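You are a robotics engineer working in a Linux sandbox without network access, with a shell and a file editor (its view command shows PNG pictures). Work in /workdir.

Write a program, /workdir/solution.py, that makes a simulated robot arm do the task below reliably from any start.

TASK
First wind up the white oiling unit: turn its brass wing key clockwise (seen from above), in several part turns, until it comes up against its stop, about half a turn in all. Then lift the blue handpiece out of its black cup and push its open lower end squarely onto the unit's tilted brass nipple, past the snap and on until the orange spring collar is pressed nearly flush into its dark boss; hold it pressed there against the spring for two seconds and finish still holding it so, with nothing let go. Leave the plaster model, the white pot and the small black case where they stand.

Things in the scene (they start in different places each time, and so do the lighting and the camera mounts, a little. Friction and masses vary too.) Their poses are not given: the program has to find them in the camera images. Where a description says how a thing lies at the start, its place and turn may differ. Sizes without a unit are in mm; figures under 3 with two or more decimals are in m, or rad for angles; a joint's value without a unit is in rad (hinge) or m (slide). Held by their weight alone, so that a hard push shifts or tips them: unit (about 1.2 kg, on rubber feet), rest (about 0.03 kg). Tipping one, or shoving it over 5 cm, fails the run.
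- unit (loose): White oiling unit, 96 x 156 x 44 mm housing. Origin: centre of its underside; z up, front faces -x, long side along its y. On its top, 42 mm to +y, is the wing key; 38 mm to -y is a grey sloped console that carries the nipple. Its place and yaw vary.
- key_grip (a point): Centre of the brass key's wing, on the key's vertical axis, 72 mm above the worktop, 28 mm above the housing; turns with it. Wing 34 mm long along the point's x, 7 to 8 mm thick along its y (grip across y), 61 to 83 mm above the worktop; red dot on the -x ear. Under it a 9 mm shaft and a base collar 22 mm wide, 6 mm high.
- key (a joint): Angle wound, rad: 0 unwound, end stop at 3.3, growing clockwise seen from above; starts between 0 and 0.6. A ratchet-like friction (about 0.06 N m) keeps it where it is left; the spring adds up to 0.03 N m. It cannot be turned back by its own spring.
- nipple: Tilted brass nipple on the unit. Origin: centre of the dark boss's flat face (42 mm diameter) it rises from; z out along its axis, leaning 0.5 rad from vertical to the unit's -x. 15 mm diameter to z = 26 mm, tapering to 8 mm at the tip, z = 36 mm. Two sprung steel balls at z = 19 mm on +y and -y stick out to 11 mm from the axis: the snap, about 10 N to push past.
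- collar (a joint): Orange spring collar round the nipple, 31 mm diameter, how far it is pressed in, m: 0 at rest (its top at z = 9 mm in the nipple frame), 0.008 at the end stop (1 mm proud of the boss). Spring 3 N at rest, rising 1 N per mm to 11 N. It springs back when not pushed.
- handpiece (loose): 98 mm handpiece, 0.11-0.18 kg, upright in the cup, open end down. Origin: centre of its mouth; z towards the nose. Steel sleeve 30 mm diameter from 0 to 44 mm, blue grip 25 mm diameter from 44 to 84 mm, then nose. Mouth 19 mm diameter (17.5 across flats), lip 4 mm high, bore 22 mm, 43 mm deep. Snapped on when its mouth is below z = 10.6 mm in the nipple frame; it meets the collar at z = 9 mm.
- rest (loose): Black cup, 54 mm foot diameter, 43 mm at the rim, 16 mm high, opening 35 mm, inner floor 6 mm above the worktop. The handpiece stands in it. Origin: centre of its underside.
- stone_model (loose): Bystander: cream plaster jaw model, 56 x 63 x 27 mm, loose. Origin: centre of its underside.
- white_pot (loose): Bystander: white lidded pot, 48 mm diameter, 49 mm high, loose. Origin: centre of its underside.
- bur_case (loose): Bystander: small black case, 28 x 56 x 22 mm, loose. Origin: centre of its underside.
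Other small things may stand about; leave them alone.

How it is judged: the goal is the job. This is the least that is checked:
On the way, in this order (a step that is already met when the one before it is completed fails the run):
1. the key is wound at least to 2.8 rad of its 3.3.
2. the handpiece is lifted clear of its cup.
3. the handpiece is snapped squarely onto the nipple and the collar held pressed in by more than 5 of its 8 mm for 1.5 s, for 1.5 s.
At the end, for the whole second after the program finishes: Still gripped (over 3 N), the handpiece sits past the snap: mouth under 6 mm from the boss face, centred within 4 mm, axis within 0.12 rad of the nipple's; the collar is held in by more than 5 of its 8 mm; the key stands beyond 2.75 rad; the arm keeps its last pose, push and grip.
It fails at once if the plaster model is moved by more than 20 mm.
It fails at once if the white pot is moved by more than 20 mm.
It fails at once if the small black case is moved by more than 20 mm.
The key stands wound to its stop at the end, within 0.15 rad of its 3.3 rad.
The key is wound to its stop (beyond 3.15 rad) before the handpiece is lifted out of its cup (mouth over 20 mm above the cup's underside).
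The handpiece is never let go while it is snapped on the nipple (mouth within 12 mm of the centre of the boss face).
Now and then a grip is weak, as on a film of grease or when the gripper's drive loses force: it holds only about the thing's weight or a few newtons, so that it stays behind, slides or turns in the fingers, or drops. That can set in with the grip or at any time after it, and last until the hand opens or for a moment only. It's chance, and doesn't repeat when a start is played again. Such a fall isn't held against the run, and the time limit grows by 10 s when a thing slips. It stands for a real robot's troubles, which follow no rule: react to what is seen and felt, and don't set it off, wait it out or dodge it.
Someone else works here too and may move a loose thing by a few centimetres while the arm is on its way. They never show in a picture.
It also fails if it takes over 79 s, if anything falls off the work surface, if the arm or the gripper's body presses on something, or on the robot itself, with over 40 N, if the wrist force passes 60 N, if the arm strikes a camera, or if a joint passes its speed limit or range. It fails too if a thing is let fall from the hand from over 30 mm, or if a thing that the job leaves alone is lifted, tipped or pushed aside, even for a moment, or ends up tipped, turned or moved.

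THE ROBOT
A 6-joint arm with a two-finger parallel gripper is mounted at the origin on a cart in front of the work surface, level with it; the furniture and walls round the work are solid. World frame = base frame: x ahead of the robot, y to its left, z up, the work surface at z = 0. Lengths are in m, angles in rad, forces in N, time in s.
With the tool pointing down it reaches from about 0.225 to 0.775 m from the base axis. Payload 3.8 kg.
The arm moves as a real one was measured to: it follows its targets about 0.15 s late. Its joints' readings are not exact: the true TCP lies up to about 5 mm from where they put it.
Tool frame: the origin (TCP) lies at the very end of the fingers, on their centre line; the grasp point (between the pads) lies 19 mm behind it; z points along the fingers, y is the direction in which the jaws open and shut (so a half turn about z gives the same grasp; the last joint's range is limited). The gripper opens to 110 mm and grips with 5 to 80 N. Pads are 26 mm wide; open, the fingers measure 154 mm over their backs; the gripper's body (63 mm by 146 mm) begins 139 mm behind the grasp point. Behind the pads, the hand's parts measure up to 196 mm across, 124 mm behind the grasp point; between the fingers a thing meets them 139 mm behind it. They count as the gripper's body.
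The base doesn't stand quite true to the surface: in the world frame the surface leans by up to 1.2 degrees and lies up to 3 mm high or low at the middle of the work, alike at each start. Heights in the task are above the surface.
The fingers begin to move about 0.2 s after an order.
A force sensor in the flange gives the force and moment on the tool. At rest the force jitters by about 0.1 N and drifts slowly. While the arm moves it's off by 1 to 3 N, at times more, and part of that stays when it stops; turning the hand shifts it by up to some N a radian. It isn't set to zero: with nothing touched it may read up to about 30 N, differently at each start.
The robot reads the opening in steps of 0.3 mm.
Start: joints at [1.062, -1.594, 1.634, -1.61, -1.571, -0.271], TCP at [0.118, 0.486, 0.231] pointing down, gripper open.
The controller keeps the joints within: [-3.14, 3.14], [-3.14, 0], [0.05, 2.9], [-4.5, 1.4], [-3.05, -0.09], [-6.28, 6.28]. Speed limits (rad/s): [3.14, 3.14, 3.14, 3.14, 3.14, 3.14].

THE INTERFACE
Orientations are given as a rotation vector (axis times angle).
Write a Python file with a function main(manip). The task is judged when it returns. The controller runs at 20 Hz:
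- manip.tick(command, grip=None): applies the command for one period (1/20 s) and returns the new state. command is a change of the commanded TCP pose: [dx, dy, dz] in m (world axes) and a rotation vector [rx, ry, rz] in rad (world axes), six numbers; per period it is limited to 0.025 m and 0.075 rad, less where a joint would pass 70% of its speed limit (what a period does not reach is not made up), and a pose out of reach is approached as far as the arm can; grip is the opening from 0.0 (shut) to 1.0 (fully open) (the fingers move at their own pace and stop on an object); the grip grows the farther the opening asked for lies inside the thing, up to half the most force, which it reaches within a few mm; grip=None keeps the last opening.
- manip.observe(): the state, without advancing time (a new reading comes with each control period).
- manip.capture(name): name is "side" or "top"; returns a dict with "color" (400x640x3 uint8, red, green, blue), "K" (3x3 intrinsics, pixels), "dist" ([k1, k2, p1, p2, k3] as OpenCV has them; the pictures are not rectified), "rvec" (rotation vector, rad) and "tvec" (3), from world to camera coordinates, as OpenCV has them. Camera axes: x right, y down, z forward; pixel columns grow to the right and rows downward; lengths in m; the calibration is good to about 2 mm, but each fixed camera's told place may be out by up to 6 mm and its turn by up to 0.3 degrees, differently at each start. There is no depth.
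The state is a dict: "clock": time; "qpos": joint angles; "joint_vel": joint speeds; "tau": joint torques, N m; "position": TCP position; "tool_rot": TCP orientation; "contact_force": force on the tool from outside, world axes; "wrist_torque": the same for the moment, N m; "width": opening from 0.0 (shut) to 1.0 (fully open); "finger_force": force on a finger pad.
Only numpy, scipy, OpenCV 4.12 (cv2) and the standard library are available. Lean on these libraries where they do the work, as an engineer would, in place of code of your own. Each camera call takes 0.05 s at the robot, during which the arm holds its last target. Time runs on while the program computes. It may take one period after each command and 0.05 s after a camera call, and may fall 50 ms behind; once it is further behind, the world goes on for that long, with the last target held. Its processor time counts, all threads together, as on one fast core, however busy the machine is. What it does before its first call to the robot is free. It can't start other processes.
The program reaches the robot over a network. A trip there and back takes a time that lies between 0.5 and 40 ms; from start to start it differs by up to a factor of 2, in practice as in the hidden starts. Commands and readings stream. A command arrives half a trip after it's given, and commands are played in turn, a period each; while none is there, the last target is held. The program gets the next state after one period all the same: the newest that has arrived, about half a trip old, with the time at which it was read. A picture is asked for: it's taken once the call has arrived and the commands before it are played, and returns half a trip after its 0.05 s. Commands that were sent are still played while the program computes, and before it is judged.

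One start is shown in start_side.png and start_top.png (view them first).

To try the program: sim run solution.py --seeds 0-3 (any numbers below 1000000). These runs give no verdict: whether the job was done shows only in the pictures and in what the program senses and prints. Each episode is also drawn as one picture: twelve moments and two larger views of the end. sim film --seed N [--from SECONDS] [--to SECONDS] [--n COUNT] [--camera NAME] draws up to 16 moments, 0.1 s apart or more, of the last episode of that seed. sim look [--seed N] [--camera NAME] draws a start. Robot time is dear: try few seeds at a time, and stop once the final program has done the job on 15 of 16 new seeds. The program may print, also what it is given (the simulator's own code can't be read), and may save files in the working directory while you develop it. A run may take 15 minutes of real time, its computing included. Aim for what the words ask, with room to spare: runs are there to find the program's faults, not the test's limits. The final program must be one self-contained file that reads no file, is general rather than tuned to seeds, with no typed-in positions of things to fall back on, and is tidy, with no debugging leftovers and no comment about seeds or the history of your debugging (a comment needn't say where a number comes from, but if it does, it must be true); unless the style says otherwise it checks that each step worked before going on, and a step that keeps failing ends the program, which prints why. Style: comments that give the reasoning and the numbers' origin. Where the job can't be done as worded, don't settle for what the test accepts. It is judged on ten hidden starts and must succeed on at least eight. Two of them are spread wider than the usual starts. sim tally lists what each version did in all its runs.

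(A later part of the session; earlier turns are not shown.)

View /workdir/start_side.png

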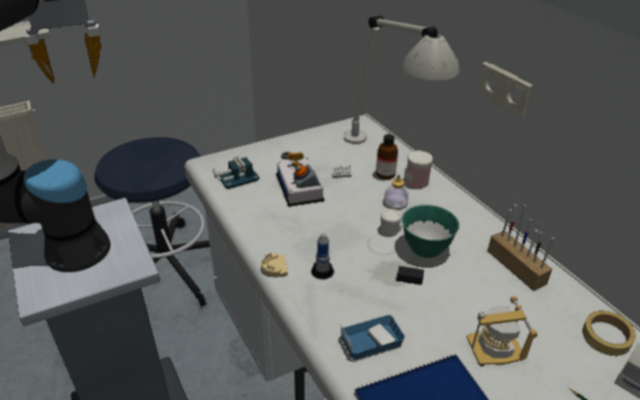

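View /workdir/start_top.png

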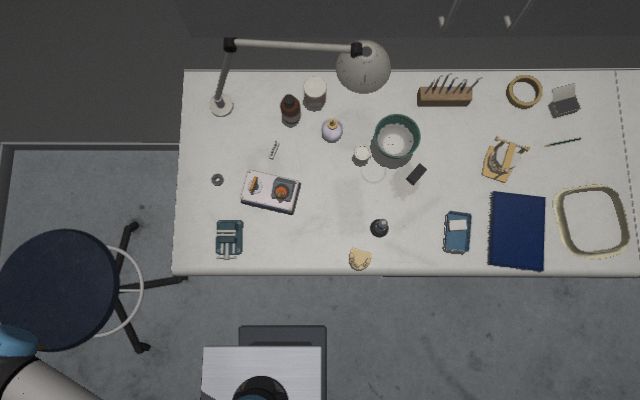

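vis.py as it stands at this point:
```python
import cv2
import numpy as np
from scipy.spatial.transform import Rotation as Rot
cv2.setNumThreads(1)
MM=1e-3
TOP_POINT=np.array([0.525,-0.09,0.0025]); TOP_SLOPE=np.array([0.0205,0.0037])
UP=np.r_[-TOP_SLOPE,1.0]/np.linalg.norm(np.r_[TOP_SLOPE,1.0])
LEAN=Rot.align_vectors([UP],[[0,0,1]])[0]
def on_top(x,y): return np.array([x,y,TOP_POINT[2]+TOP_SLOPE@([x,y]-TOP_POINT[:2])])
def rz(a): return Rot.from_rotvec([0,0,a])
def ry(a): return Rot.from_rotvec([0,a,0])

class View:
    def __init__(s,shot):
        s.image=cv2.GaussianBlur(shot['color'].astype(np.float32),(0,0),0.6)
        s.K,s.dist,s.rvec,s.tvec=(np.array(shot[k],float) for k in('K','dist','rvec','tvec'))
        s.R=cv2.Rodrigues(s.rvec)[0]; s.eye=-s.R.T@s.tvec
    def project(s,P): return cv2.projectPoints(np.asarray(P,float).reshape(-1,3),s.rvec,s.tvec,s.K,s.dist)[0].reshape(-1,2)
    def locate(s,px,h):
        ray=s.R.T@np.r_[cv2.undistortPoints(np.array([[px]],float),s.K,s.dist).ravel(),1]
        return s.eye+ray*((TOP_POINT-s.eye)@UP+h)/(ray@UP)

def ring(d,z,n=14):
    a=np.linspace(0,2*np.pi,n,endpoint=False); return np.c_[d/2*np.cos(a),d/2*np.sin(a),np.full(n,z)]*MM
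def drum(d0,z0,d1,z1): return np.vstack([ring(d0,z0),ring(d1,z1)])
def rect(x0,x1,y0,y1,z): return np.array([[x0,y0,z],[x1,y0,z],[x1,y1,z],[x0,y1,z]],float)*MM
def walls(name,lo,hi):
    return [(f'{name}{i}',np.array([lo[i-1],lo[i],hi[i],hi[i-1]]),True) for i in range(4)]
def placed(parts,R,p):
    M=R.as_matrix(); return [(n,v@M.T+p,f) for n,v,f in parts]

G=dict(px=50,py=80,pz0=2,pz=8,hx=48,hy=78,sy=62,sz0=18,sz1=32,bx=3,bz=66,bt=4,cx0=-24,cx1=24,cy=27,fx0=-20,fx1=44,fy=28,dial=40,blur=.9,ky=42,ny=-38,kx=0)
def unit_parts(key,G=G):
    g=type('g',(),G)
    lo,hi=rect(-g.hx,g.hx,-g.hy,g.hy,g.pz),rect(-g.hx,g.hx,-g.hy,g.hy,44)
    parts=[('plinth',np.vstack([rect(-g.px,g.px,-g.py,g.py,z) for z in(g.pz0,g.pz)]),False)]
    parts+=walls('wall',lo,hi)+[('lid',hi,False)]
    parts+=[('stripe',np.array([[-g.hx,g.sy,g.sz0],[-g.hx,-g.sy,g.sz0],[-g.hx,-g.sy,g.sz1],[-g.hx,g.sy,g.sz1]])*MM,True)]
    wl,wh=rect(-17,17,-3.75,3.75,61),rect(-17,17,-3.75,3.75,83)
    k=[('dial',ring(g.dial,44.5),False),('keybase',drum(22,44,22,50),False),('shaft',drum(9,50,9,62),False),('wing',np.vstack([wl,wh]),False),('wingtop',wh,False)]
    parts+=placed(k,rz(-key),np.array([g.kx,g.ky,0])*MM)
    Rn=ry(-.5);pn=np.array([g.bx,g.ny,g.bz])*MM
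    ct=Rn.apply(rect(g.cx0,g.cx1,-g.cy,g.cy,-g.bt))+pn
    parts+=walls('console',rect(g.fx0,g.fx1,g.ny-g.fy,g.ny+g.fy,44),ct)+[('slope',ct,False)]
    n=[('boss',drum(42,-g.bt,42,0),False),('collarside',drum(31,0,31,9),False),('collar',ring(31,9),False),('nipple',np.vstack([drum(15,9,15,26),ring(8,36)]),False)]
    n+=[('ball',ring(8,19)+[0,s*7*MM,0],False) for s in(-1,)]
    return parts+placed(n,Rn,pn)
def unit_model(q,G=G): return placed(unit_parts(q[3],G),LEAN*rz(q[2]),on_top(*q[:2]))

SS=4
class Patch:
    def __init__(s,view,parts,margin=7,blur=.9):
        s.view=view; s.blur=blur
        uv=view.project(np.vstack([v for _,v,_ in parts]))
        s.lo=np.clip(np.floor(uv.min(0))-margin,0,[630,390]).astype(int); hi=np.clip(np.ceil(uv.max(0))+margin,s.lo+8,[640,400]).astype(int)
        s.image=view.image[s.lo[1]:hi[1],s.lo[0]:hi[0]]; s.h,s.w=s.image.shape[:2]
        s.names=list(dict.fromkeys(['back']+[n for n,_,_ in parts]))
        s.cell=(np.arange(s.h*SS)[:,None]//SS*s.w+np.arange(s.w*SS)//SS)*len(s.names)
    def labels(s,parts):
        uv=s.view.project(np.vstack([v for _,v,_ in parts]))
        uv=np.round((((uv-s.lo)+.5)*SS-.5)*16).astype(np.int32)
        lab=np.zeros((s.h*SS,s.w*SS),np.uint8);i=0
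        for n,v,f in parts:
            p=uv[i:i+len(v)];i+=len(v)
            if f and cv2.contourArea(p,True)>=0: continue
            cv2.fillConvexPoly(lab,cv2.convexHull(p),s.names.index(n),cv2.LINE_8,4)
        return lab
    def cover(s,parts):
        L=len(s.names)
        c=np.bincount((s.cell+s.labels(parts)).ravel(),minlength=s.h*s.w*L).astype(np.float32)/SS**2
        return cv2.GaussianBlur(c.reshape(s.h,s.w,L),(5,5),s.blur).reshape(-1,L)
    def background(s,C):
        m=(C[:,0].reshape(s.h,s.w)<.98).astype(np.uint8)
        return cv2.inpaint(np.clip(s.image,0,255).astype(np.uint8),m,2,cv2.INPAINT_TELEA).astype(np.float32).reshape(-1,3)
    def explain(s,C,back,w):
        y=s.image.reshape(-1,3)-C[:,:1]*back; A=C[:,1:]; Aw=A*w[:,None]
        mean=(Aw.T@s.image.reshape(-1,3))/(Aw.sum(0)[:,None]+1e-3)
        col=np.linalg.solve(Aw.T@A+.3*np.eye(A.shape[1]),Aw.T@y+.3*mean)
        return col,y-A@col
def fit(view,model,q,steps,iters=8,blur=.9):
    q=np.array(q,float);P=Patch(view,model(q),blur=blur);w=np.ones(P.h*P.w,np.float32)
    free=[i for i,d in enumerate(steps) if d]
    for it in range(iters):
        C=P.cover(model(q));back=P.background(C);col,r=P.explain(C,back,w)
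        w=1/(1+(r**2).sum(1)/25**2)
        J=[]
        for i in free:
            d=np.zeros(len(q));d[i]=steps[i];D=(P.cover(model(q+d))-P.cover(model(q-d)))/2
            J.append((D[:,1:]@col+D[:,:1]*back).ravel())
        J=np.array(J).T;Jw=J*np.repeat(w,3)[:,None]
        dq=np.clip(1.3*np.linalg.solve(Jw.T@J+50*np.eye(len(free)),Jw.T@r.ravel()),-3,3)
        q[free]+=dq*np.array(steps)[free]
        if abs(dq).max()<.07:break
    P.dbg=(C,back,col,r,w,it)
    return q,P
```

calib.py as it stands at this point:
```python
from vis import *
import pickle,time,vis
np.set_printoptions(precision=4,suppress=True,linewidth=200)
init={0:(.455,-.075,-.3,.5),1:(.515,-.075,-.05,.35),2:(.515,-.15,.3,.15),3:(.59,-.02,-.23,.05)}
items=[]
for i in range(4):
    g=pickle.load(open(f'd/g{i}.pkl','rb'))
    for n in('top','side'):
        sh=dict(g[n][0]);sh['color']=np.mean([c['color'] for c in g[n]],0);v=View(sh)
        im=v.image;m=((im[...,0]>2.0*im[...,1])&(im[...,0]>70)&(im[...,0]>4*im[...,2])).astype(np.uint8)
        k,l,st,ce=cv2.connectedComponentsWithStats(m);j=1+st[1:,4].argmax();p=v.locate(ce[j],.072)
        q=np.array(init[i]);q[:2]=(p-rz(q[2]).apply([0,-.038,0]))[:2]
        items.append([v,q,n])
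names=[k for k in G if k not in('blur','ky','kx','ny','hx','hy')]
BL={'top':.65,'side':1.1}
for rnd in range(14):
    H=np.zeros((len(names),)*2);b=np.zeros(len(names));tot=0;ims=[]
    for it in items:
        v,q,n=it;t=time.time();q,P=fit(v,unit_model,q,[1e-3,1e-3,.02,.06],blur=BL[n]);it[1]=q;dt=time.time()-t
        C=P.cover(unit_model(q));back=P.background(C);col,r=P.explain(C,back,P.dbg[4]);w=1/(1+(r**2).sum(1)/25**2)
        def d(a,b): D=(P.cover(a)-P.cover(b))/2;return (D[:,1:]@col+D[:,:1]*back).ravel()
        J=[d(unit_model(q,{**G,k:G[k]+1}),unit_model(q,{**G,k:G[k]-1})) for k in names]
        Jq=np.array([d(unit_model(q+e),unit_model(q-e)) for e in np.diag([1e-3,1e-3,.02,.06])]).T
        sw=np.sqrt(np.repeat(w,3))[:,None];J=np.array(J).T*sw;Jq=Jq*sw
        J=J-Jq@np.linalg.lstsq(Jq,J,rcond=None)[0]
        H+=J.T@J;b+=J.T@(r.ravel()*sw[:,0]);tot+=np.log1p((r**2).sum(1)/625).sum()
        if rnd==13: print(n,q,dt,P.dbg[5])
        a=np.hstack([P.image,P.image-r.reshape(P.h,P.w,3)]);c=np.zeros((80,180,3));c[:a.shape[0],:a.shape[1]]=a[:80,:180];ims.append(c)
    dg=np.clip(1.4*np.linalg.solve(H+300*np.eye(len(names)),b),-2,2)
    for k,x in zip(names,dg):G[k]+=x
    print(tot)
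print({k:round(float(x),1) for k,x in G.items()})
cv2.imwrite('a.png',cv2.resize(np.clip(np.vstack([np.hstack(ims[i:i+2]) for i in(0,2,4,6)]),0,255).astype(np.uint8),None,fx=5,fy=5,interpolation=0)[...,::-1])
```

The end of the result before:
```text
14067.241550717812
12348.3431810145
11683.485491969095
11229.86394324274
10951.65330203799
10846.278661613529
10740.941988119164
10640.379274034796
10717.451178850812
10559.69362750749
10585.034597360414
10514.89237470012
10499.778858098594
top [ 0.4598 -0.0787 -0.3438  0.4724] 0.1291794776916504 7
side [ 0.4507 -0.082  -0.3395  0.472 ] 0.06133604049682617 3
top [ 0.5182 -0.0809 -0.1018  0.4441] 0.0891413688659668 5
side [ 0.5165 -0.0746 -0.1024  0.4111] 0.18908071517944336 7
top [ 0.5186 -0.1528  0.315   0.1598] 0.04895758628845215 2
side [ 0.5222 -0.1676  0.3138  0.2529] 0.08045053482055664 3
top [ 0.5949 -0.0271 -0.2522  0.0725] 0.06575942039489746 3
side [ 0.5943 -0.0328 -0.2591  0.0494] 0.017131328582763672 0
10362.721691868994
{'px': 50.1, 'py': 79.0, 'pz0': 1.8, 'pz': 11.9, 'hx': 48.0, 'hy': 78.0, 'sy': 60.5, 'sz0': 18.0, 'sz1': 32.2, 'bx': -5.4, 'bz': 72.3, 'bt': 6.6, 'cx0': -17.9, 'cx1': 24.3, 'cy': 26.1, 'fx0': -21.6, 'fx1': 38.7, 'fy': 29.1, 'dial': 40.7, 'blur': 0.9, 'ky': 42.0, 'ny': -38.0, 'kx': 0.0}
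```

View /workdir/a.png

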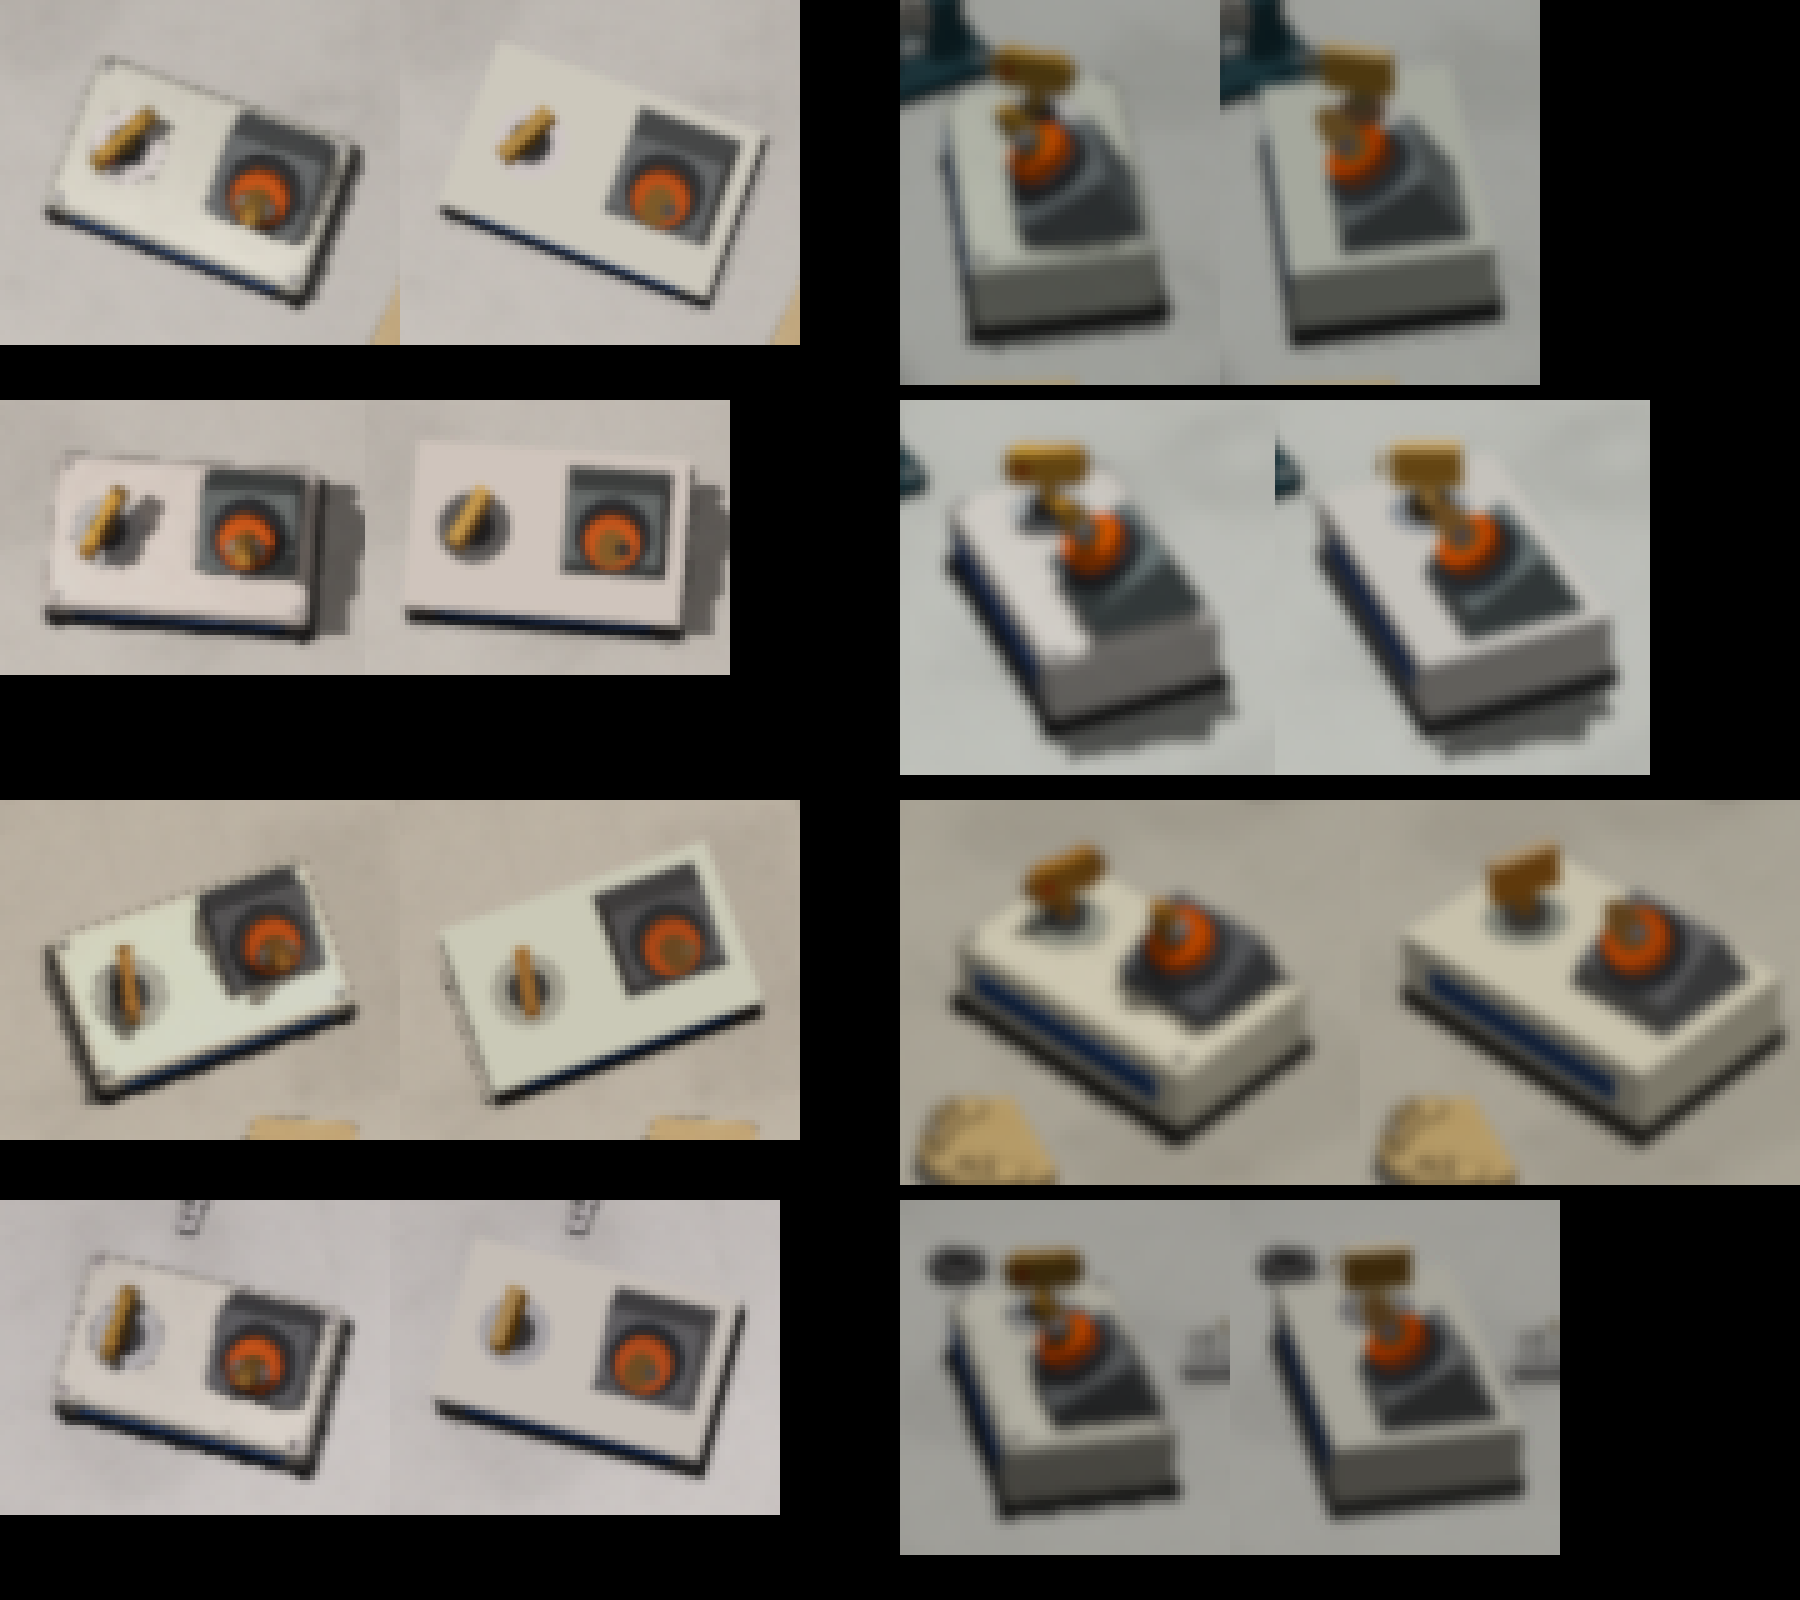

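```bash
cd /workdir; python3 - <<'E'
s=open('vis.py').read()
import re
s=re.sub(r"G=dict\(.*\)\n","G=dict(px=50,py=79,pz0=2,pz=12,hx=48,hy=78,sy=60,sz0=18,sz1=32,bx=-5.4,bz=72,bt=6,cx0=-18,cx1=24,cy=26,fx0=-21,fx1=38,fy=29,dial=40,blur=.9,ky=42,ny=-38,kx=0,ch=3,cz=40,wl=19,wm=14,wz=5)\n",s,1)
s=s.replace("rect(-g.hx,g.hx,-g.hy,g.hy,44)","rect(-g.hx,g.hx,-g.hy,g.hy,g.cz);lid=rect(-g.hx+g.ch,g.hx-g.ch,-g.hy+g.ch,g.hy-g.ch,44)")
s=s.replace("+[('lid',hi,False)]","+walls('bevel',hi,lid)+[('lid',lid,False)]")
s=s.replace("wl,wh=rect(-17,17,-3.75,3.75,61),rect(-17,17,-3.75,3.75,83)","wl,wh=rect(-g.wm,g.wm,-3.75,3.75,61),rect(-g.wm,g.wm,-3.75,3.75,83);wl=np.vstack([wl]+[rect(-g.wl,g.wl,-3.75,3.75,72+z) for z in(-g.wz,g.wz)])")
s=s.replace("for s in(-1,)]","for s in(-1,1)]")
open('vis.py','w').write(s)
s=open('calib.py').read()
s=s.replace("'blur','ky','kx','ny','hx','hy'","'blur','ky','ny'").replace("range(14)","range(24)").replace("rnd==13","rnd==23").replace("1.4*np","1.8*np")
open('calib.py','w').write(s)
E
OMP_NUM_THREADS=1 python3 calib.py | tail -14
cat > calib2.py <<'E'
from vis import *
import pickle,time
np.set_printoptions(precision=4,suppress=True,linewidth=200)
G=dict(nd=12,nz=90,nd0=24,b0=46,b1=84,r0=33,r1=37,s1=42,cz=4,foot=54)
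def model(q,G=G):
    g=type('g',(),G)
    cup=[('cup',np.vstack([drum(g.foot,0,g.foot,g.cz),ring(43,16)]),False)]
    def band(n,*a): return (n,drum(*a),False)
    hp=[band('sleeve',30,10,30,g.r0),band('ring',30,g.r0,30,g.r1),band('sleeve',30,g.r1,30,g.s1),band('shoulder',30,g.s1,25,g.b0),band('grip',25,g.b0,25,g.b1),
      ('nose',np.vstack([drum(g.nd0,g.b1,g.nd0,g.nz),ring(g.nd,98)]),False),('tip',ring(g.nd,98),False)]
    return placed(cup+placed(hp,rz(0),[0,0,.006]),LEAN,on_top(*q[:2]))
init={0:(.447,-.312),1:(.415,-.325),2:(.48,-.443),3:(.565,-.35)}
items=[]
for i in range(4):
    g=pickle.load(open(f'd/g{i}.pkl','rb'))
    for n in('top','side'):
        sh=dict(g[n][0]);sh['color']=np.mean([c['color'] for c in g[n]],0);v=View(sh)
        im=v.image;m=((im[...,2]>2.0*im[...,0])&(im[...,2]>1.5*im[...,1])&(im[...,2]>25)).astype(np.uint8)
        q=np.array(init[i])
        if n=='side':
            k,l,st,ce=cv2.connectedComponentsWithStats(m);p=[v.locate(c,.068)[:2] for c in ce[1:]];j=np.argmin([np.linalg.norm(a-q) for a in p]);q=p[j];print(st[j+1],im[int(ce[j+1,1]),int(ce[j+1,0])])
        items.append([v,q,n])
names=list(G)
BL={'top':.65,'side':1.1}
for rnd in range(16):
    H=np.zeros((len(names),)*2);b=np.zeros(len(names));tot=0;ims=[]
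    for it in items:
        v,q,n=it;t=time.time();q,P=fit(v,model,q,[1e-3,1e-3],blur=BL[n]);it[1]=q;dt=time.time()-t
        C=P.cover(model(q));back=P.background(C);col,r=P.explain(C,back,P.dbg[4]);w=1/(1+(r**2).sum(1)/25**2)
        def d(a,b): D=(P.cover(a)-P.cover(b))/2;return (D[:,1:]@col+D[:,:1]*back).ravel()
        J=[d(model(q,{**G,k:G[k]+1}),model(q,{**G,k:G[k]-1})) for k in names]
        Jq=np.array([d(model(q+e),model(q-e)) for e in np.diag([1e-3,1e-3])]).T
        sw=np.sqrt(np.repeat(w,3))[:,None];J=np.array(J).T*sw;Jq=Jq*sw
        J=J-Jq@np.linalg.lstsq(Jq,J,rcond=None)[0]
        H+=J.T@J;b+=J.T@(r.ravel()*sw[:,0]);tot+=np.log1p((r**2).sum(1)/625).sum()
        if rnd==15: print(n,q,dt,P.dbg[5],col.round().ravel())
        a=np.hstack([P.image,P.image-r.reshape(P.h,P.w,3)]);c=np.zeros((64,80,3));c[:a.shape[0],:a.shape[1]]=a[:64,:80];ims.append(c)
    dg=np.clip(1.4*np.linalg.solve(H+300*np.eye(len(names)),b),-2,2)
    for k,x in zip(names,dg):G[k]+=x
print({k:round(float(x),1) for k,x in G.items()})
cv2.imwrite('b.png',cv2.resize(np.clip(np.vstack([np.hstack(ims[i:i+4]) for i in(0,4)]),0,255).astype(np.uint8),None,fx=5,fy=5,interpolation=0)[...,::-1])
E
OMP_NUM_THREADS=1 python3 calib2.py
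```

View /workdir/b.png

```text
5353.806964776699
5334.037293971267
5394.355590756656
5407.840118500872
top [ 0.4566 -0.0775 -0.344   0.4826] 0.05434012413024902 1
side [ 0.4477 -0.0813 -0.34    0.5303] 0.07856369018554688 2
top [ 0.515  -0.0805 -0.1002  0.4048] 0.038252830505371094 1
side [ 0.5133 -0.075  -0.1036  0.3789] 0.026607751846313477 0
top [ 0.5154 -0.153   0.3148  0.2228] 0.02562117576599121 0
side [ 0.5202 -0.169   0.31    0.1888] 0.07040953636169434 1
top [ 0.5917 -0.0275 -0.2526  0.0516] 0.05522966384887695 1
side [ 0.5916 -0.0319 -0.2629  0.0791] 0.10387778282165527 3
5371.31159458577
{'px': 46.8, 'py': 77.2, 'pz0': 0.3, 'pz': 9.4, 'hx': 44.0, 'hy': 74.5, 'sy': 58.7, 'sz0': 14.5, 'sz1': 30.0, 'bx': -2.4, 'bz': 72.5, 'bt': 6.5, 'cx0': -17.1, 'cx1': 24.1, 'cy': 26.9, 'fx0': -18.9, 'fx1': 40.9, 'fy': 29.2, 'dial': 41.6, 'blur': 0.9, 'ky': 42.0, 'ny': -38.0, 'kx': 0.7, 'ch': 2.8, 'cz': 41.0, 'wl': 21.5, 'wm': 16.9, 'wz': 1.7}
[307 242   8  12  87] [ 8.3574 24.7926 50.7121]
[294 262   9  13  94] [ 8.9795 26.3307 55.8659]
[356 271  10  10  82] [ 9.7608 28.8305 56.881 ]
[361 235   8  11  79] [ 6.4465 20.0688 42.504 ]
top [ 0.4484 -0.3119] 0.009258508682250977 0 [ 12.  11.  12.  54.  55.  59.  48.  50.  57. 107. 108. 114.  37.  46.  66.  95.  93.  93. 149. 145. 146.]
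side [ 0.4398 -0.3163] 0.00934600830078125 0 [ 17.  17.  17.  56.  57.  58.  26.  37.  54.  51.  54.  60.  18.  31.  53.  81.  83.  84. 129. 131. 133.]
top [ 0.4165 -0.3242] 0.010578155517578125 0 [ 10.   9.  10.  56.  56.  59.  65.  65.  70. 119. 117. 121.  45.  52.  68.  96.  92.  91. 149. 142. 139.]
side [ 0.4144 -0.3222] 0.02230668067932129 1 [ 18.  18.  18.  69.  70.  70.  35.  44.  60.  60.  63.  67.  18.  31.  56.  77.  79.  80. 143. 144. 144.]
top [ 0.4789 -0.4412] 0.018080472946166992 1 [  9.   9.   9.  42.  41.  40.  12.  16.  22.  56.  56.  56.  16.  25.  39.  70.  68.  65. 142. 137. 130.]
side [ 0.4832 -0.4577] 0.020161151885986328 1 [ 16.  16.  15.  67.  67.  64.  16.  29.  53.  68.  71.  74.  20.  35.  59.  97.  96.  91. 125. 124. 118.]
top [ 0.5646 -0.3477] 0.019319772720336914 1 [ 16.  15.  17.  43.  40.  44.  15.  19.  30.  92.  89.  98.  23.  30.  48.  82.  76.  81. 152. 140. 146.]
side [ 0.5639 -0.3502] 0.021787166595458984 1 [ 19.  19.  20.  48.  46.  47.  13.  23.  43.  58.  57.  63.  16.  26.  45.  83.  79.  81. 125. 120. 122.]
{'nd': 10.5, 'nz': 82.5, 'nd0': 24.2, 'b0': 47.2, 'b1': 82.2, 'r0': 32.5, 'r1': 35.0, 's1': 36.7, 'cz': 0.7, 'foot': 51.6}
<stdin>:3: DeprecationWarning: 'count' is passed as positional argument
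```

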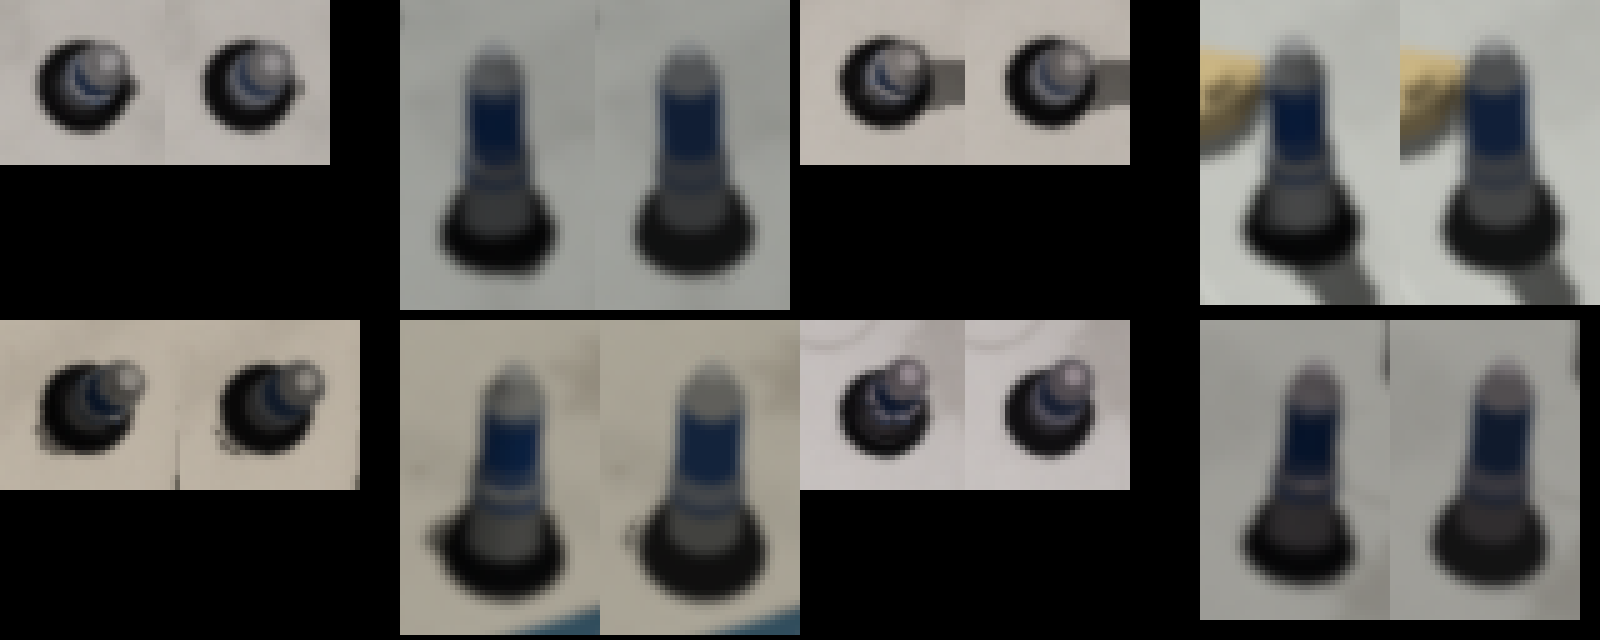

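```bash
cd /workdir; python3 - <<'E'
s=open('vis.py').read()
s=s.replace("s.image=cv2.GaussianBlur(shot['color'].astype(np.float32),(0,0),0.6)","s.raw=shot['color'].astype(np.float32);s.image=cv2.GaussianBlur(200*(s.raw/200)**2.2,(0,0),0.6)")
open('vis.py','w').write(s)
for f in('calib.py','calib2.py'):
    s=open(f).read().replace("im=v.image","im=v.raw");open(f,'w').write(s)
E
OMP_NUM_THREADS=1 python3 calib.py | tail -10;OMP_NUM_THREADS=1 python3 calib2.py | tail -9
```

View /workdir/a.png

```text
top [ 0.4567 -0.0775 -0.3437  0.472 ] 0.028394699096679688 0
side [ 0.4469 -0.0827 -0.338   0.48  ] 0.030350685119628906 0
top [ 0.515  -0.0804 -0.1021  0.4017] 0.024172544479370117 0
side [ 0.5127 -0.0765 -0.1035  0.3552] 0.06079864501953125 1
top [ 0.5155 -0.153   0.3151  0.2321] 0.031238317489624023 0
side [ 0.5197 -0.1703  0.3097  0.2052] 0.033690690994262695 0
top [ 0.5916 -0.0278 -0.2533  0.0502] 0.026845455169677734 0
side [ 0.5909 -0.0331 -0.2608  0.095 ] 0.02583479881286621 0
6887.403165522672
{'px': 47.3, 'py': 77.9, 'pz0': 0.3, 'pz': 11.0, 'hx': 44.3, 'hy': 73.9, 'sy': 62.7, 'sz0': 12.8, 'sz1': 34.7, 'bx': -2.8, 'bz': 74.9, 'bt': 7.7, 'cx0': -19.5, 'cx1': 23.9, 'cy': 27.7, 'fx0': -19.1, 'fx1': 41.2, 'fy': 29.6, 'dial': 41.7, 'blur': 0.9, 'ky': 42.0, 'ny': -38.0, 'kx': 0.8, 'ch': 2.8, 'cz': 42.9, 'wl': 21.9, 'wm': 17.2, 'wz': 1.4}
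top [ 0.4484 -0.3121] 0.011615991592407227 1 [ -1.  -1.  -1.  10.  10.  11.   7.   9.  13.  49.  50.  57.   8.  10.  19.  40.  38.  38. 104.  99. 100.]
side [ 0.4397 -0.3162] 0.00989985466003418 0 [ 1.  1.  1. 11. 12. 12.  4.  6. 11.  8. 10. 14. -0.  2. 10. 27. 29. 30. 73. 76. 79.]
top [ 0.4165 -0.3245] 0.007615566253662109 0 [ -2.  -2.  -2.  14.  14.  15.  10.  11.  17.  64.  62.  65.   9.  11.  19.  42.  38.  37. 101.  92.  88.]
side [ 0.415  -0.3211] 0.009635448455810547 0 [  0.   0.   0.  18.  19.  19.   6.   8.  14.  13.  15.  19.   0.   3.  12.  26.  27.  29. 100. 102. 102.]
top [ 0.479  -0.4414] 0.006991147994995117 0 [ 0.  0.  0.  7.  7.  6. -4. -4. -2. 15. 15. 15.  2.  4.  7. 20. 19. 17. 94. 87. 78.]
side [ 0.4832 -0.4579] 0.008658170700073242 0 [ 1.  1.  1. 17. 17. 15.  4.  7. 14. 16. 19. 22. -0.  3. 13. 38. 39. 35. 67. 66. 60.]
top [ 0.5647 -0.3478] 0.008452892303466797 0 [  1.   1.   1.   7.   6.   7. -12.  -8.  -2.  44.  38.  46.   3.   4.  10.  29.  24.  28. 105.  88.  97.]
side [ 0.5636 -0.3506] 0.009595155715942383 0 [ 3.  3.  3.  8.  7.  8.  1.  3.  8. 12. 12. 15. -1.  1.  6. 26. 24. 26. 65. 58. 61.]
{'nd': 10.6, 'nz': 82.9, 'nd0': 23.5, 'b0': 48.7, 'b1': 83.6, 'r0': 31.1, 'r1': 37.9, 's1': 39.0, 'cz': 0.4, 'foot': 53.4}
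```

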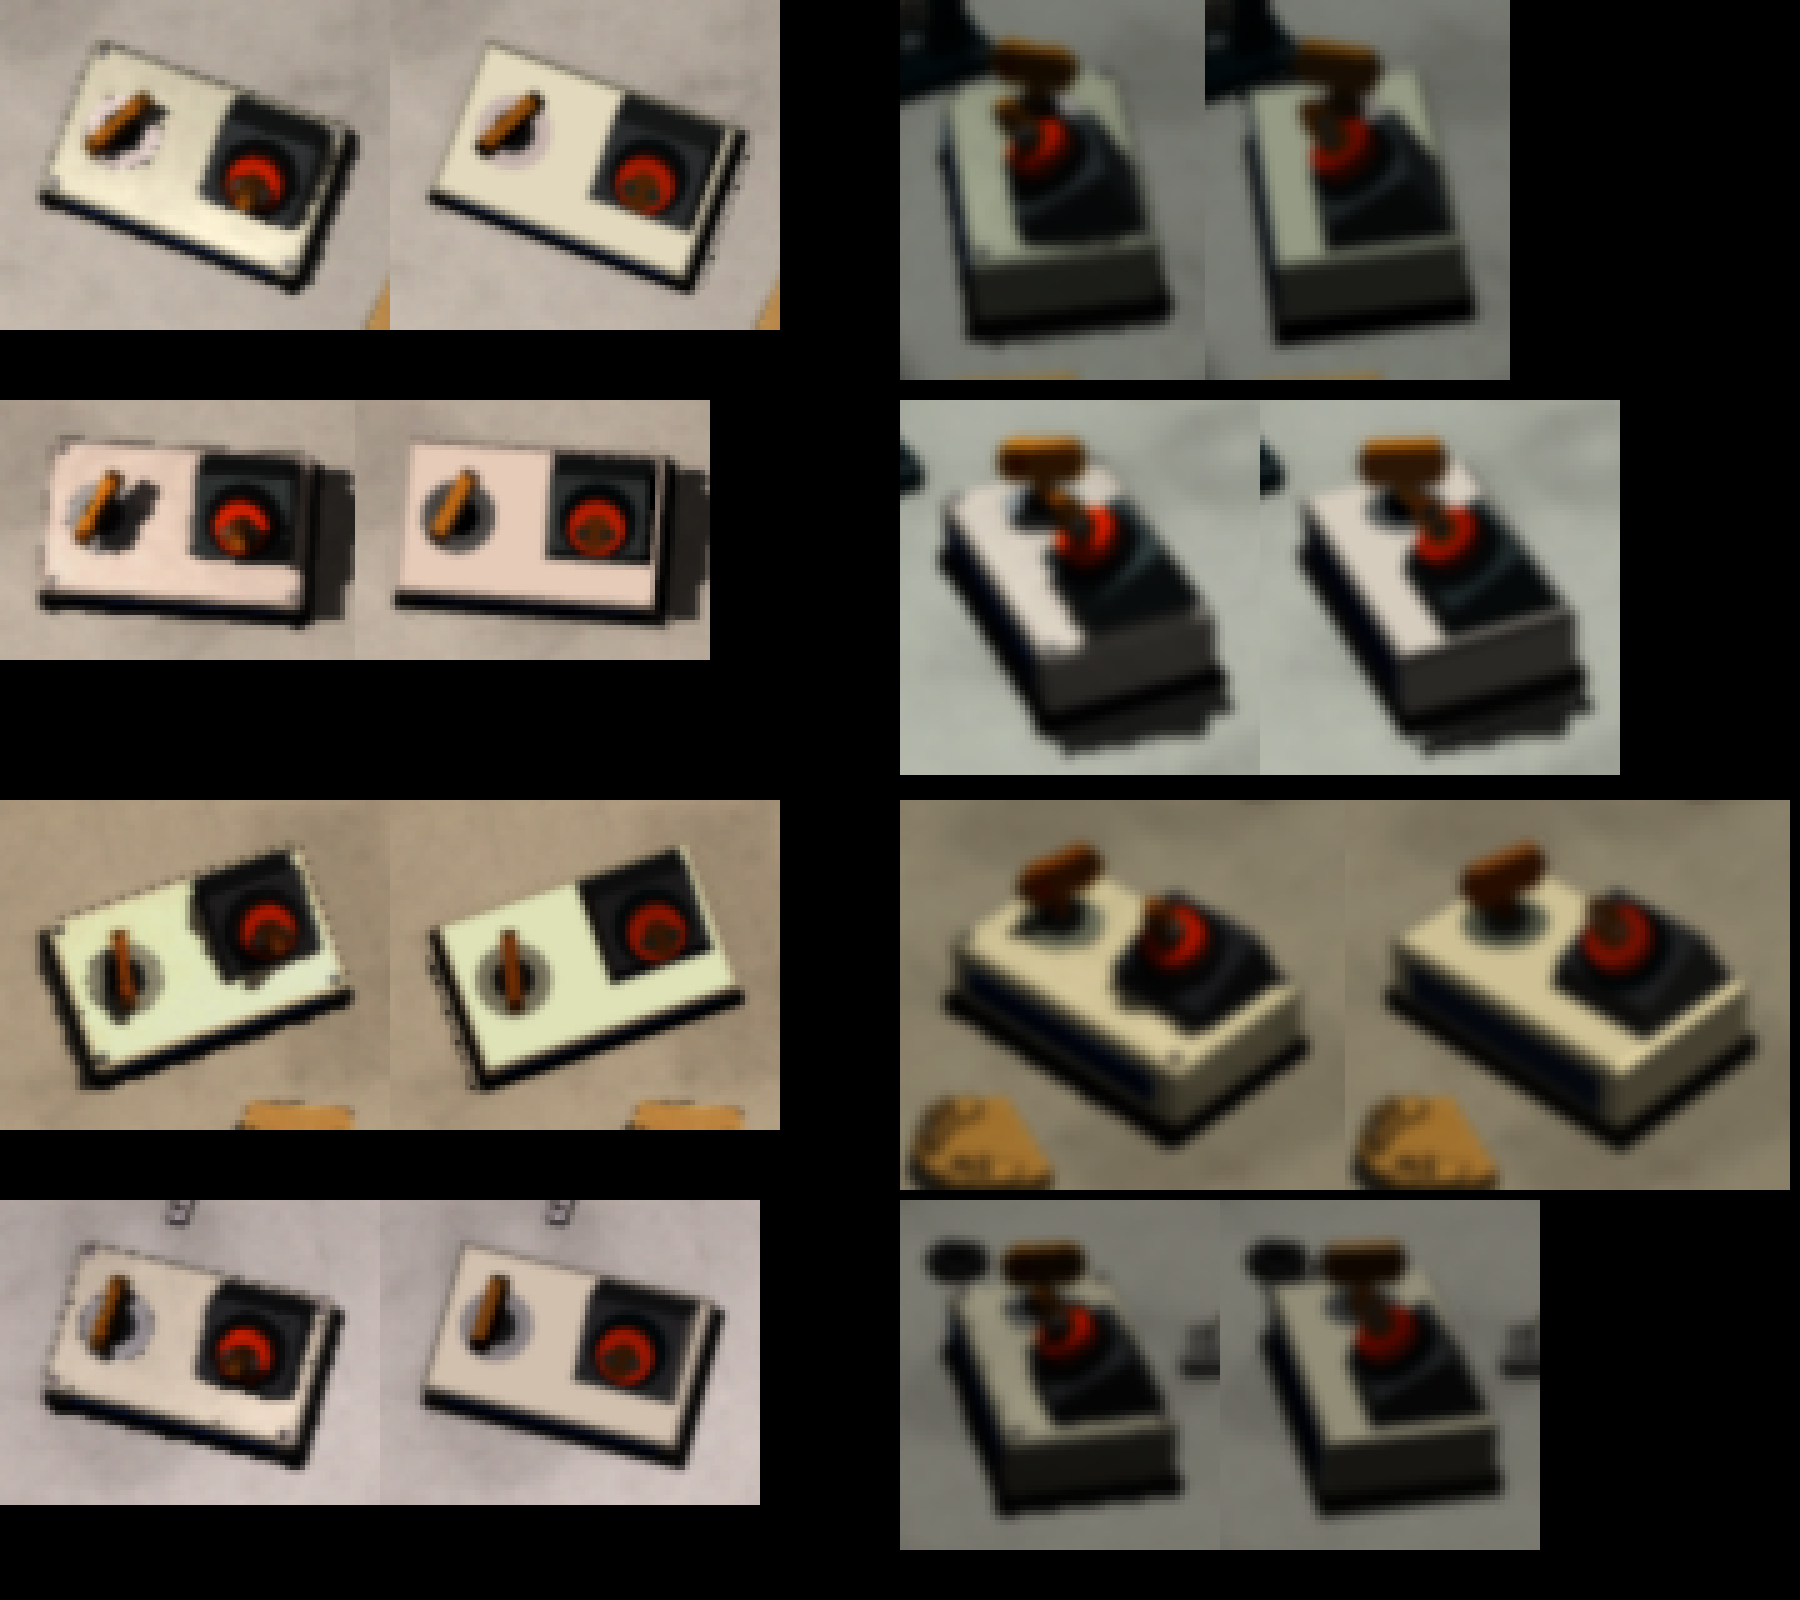

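```bash
cd /workdir; cat > v4.py <<'E'
from vis import *
import pickle
np.set_printoptions(precision=3,suppress=True,linewidth=200)
ims=[]
def finger(s,w): 
    P=[]
    for z,hx,t in((0,13,5),(-50,15,22),(-95,15,26)):
        P+=[[x,s*(w/2+y),z] for x in(-hx,hx) for y in(0,t)]
    return np.array(P)*MM
for f in('32058','8068'):
  L,caps=pickle.load(open(f'd/e1_{f}.pkl','rb'));r=[]
  for c in (caps[2],caps[3],caps[5],caps[6]):
    v=View(c['side']);s=c['s'];R=Rot.from_rotvec(s['tool_rot']);x,y=v.project(s['position'])[0].astype(int)
    im=cv2.resize(c['side']['color'][y-70:y+20,x-40:x+30],None,fx=6,fy=6,interpolation=cv2.INTER_CUBIC)
    for sg in(-1,1):
        uv=(v.project(R.apply(finger(sg,s['width']*110))+s['position'])-[x-40,y-70]+.5)*6
        cv2.polylines(im,[cv2.convexHull(uv.astype(np.int32))],True,(0,255,0))
    r.append(im)
  ims.append(np.hstack(r))
  for k in range(4):
    T=[l for l in L if l['tag']=='touch%d'%k];g=lambda n:np.mean([l[n] for l in T[-4:]],0)-np.mean([l[n] for l in T[:8]],0)
    print(g('contact_force'),g('wrist_torque'))
cv2.imwrite('a.png',np.vstack(ims)[...,::-1])
E
python3 v4.py
```

View /workdir/a.png

```text
[-7.59  -1.785 20.812] [-0.61   2.639 -0.015]
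[-5.477 -0.022 12.898] [-0.098  1.859 -0.003]
[-3.979  2.53  12.125] [ 0.878  1.436 -0.005]
[-3.361  5.058 16.441] [ 1.844  1.161 -0.004]
[-7.927 -1.653 21.103] [-0.617  2.639 -0.011]
[-4.289 -0.366 10.218] [-0.08   1.454 -0.003]
[-4.272  2.836 12.26 ] [0.878 1.446 0.   ]
[-2.648  4.396 12.562] [1.406 0.886 0.004]
```

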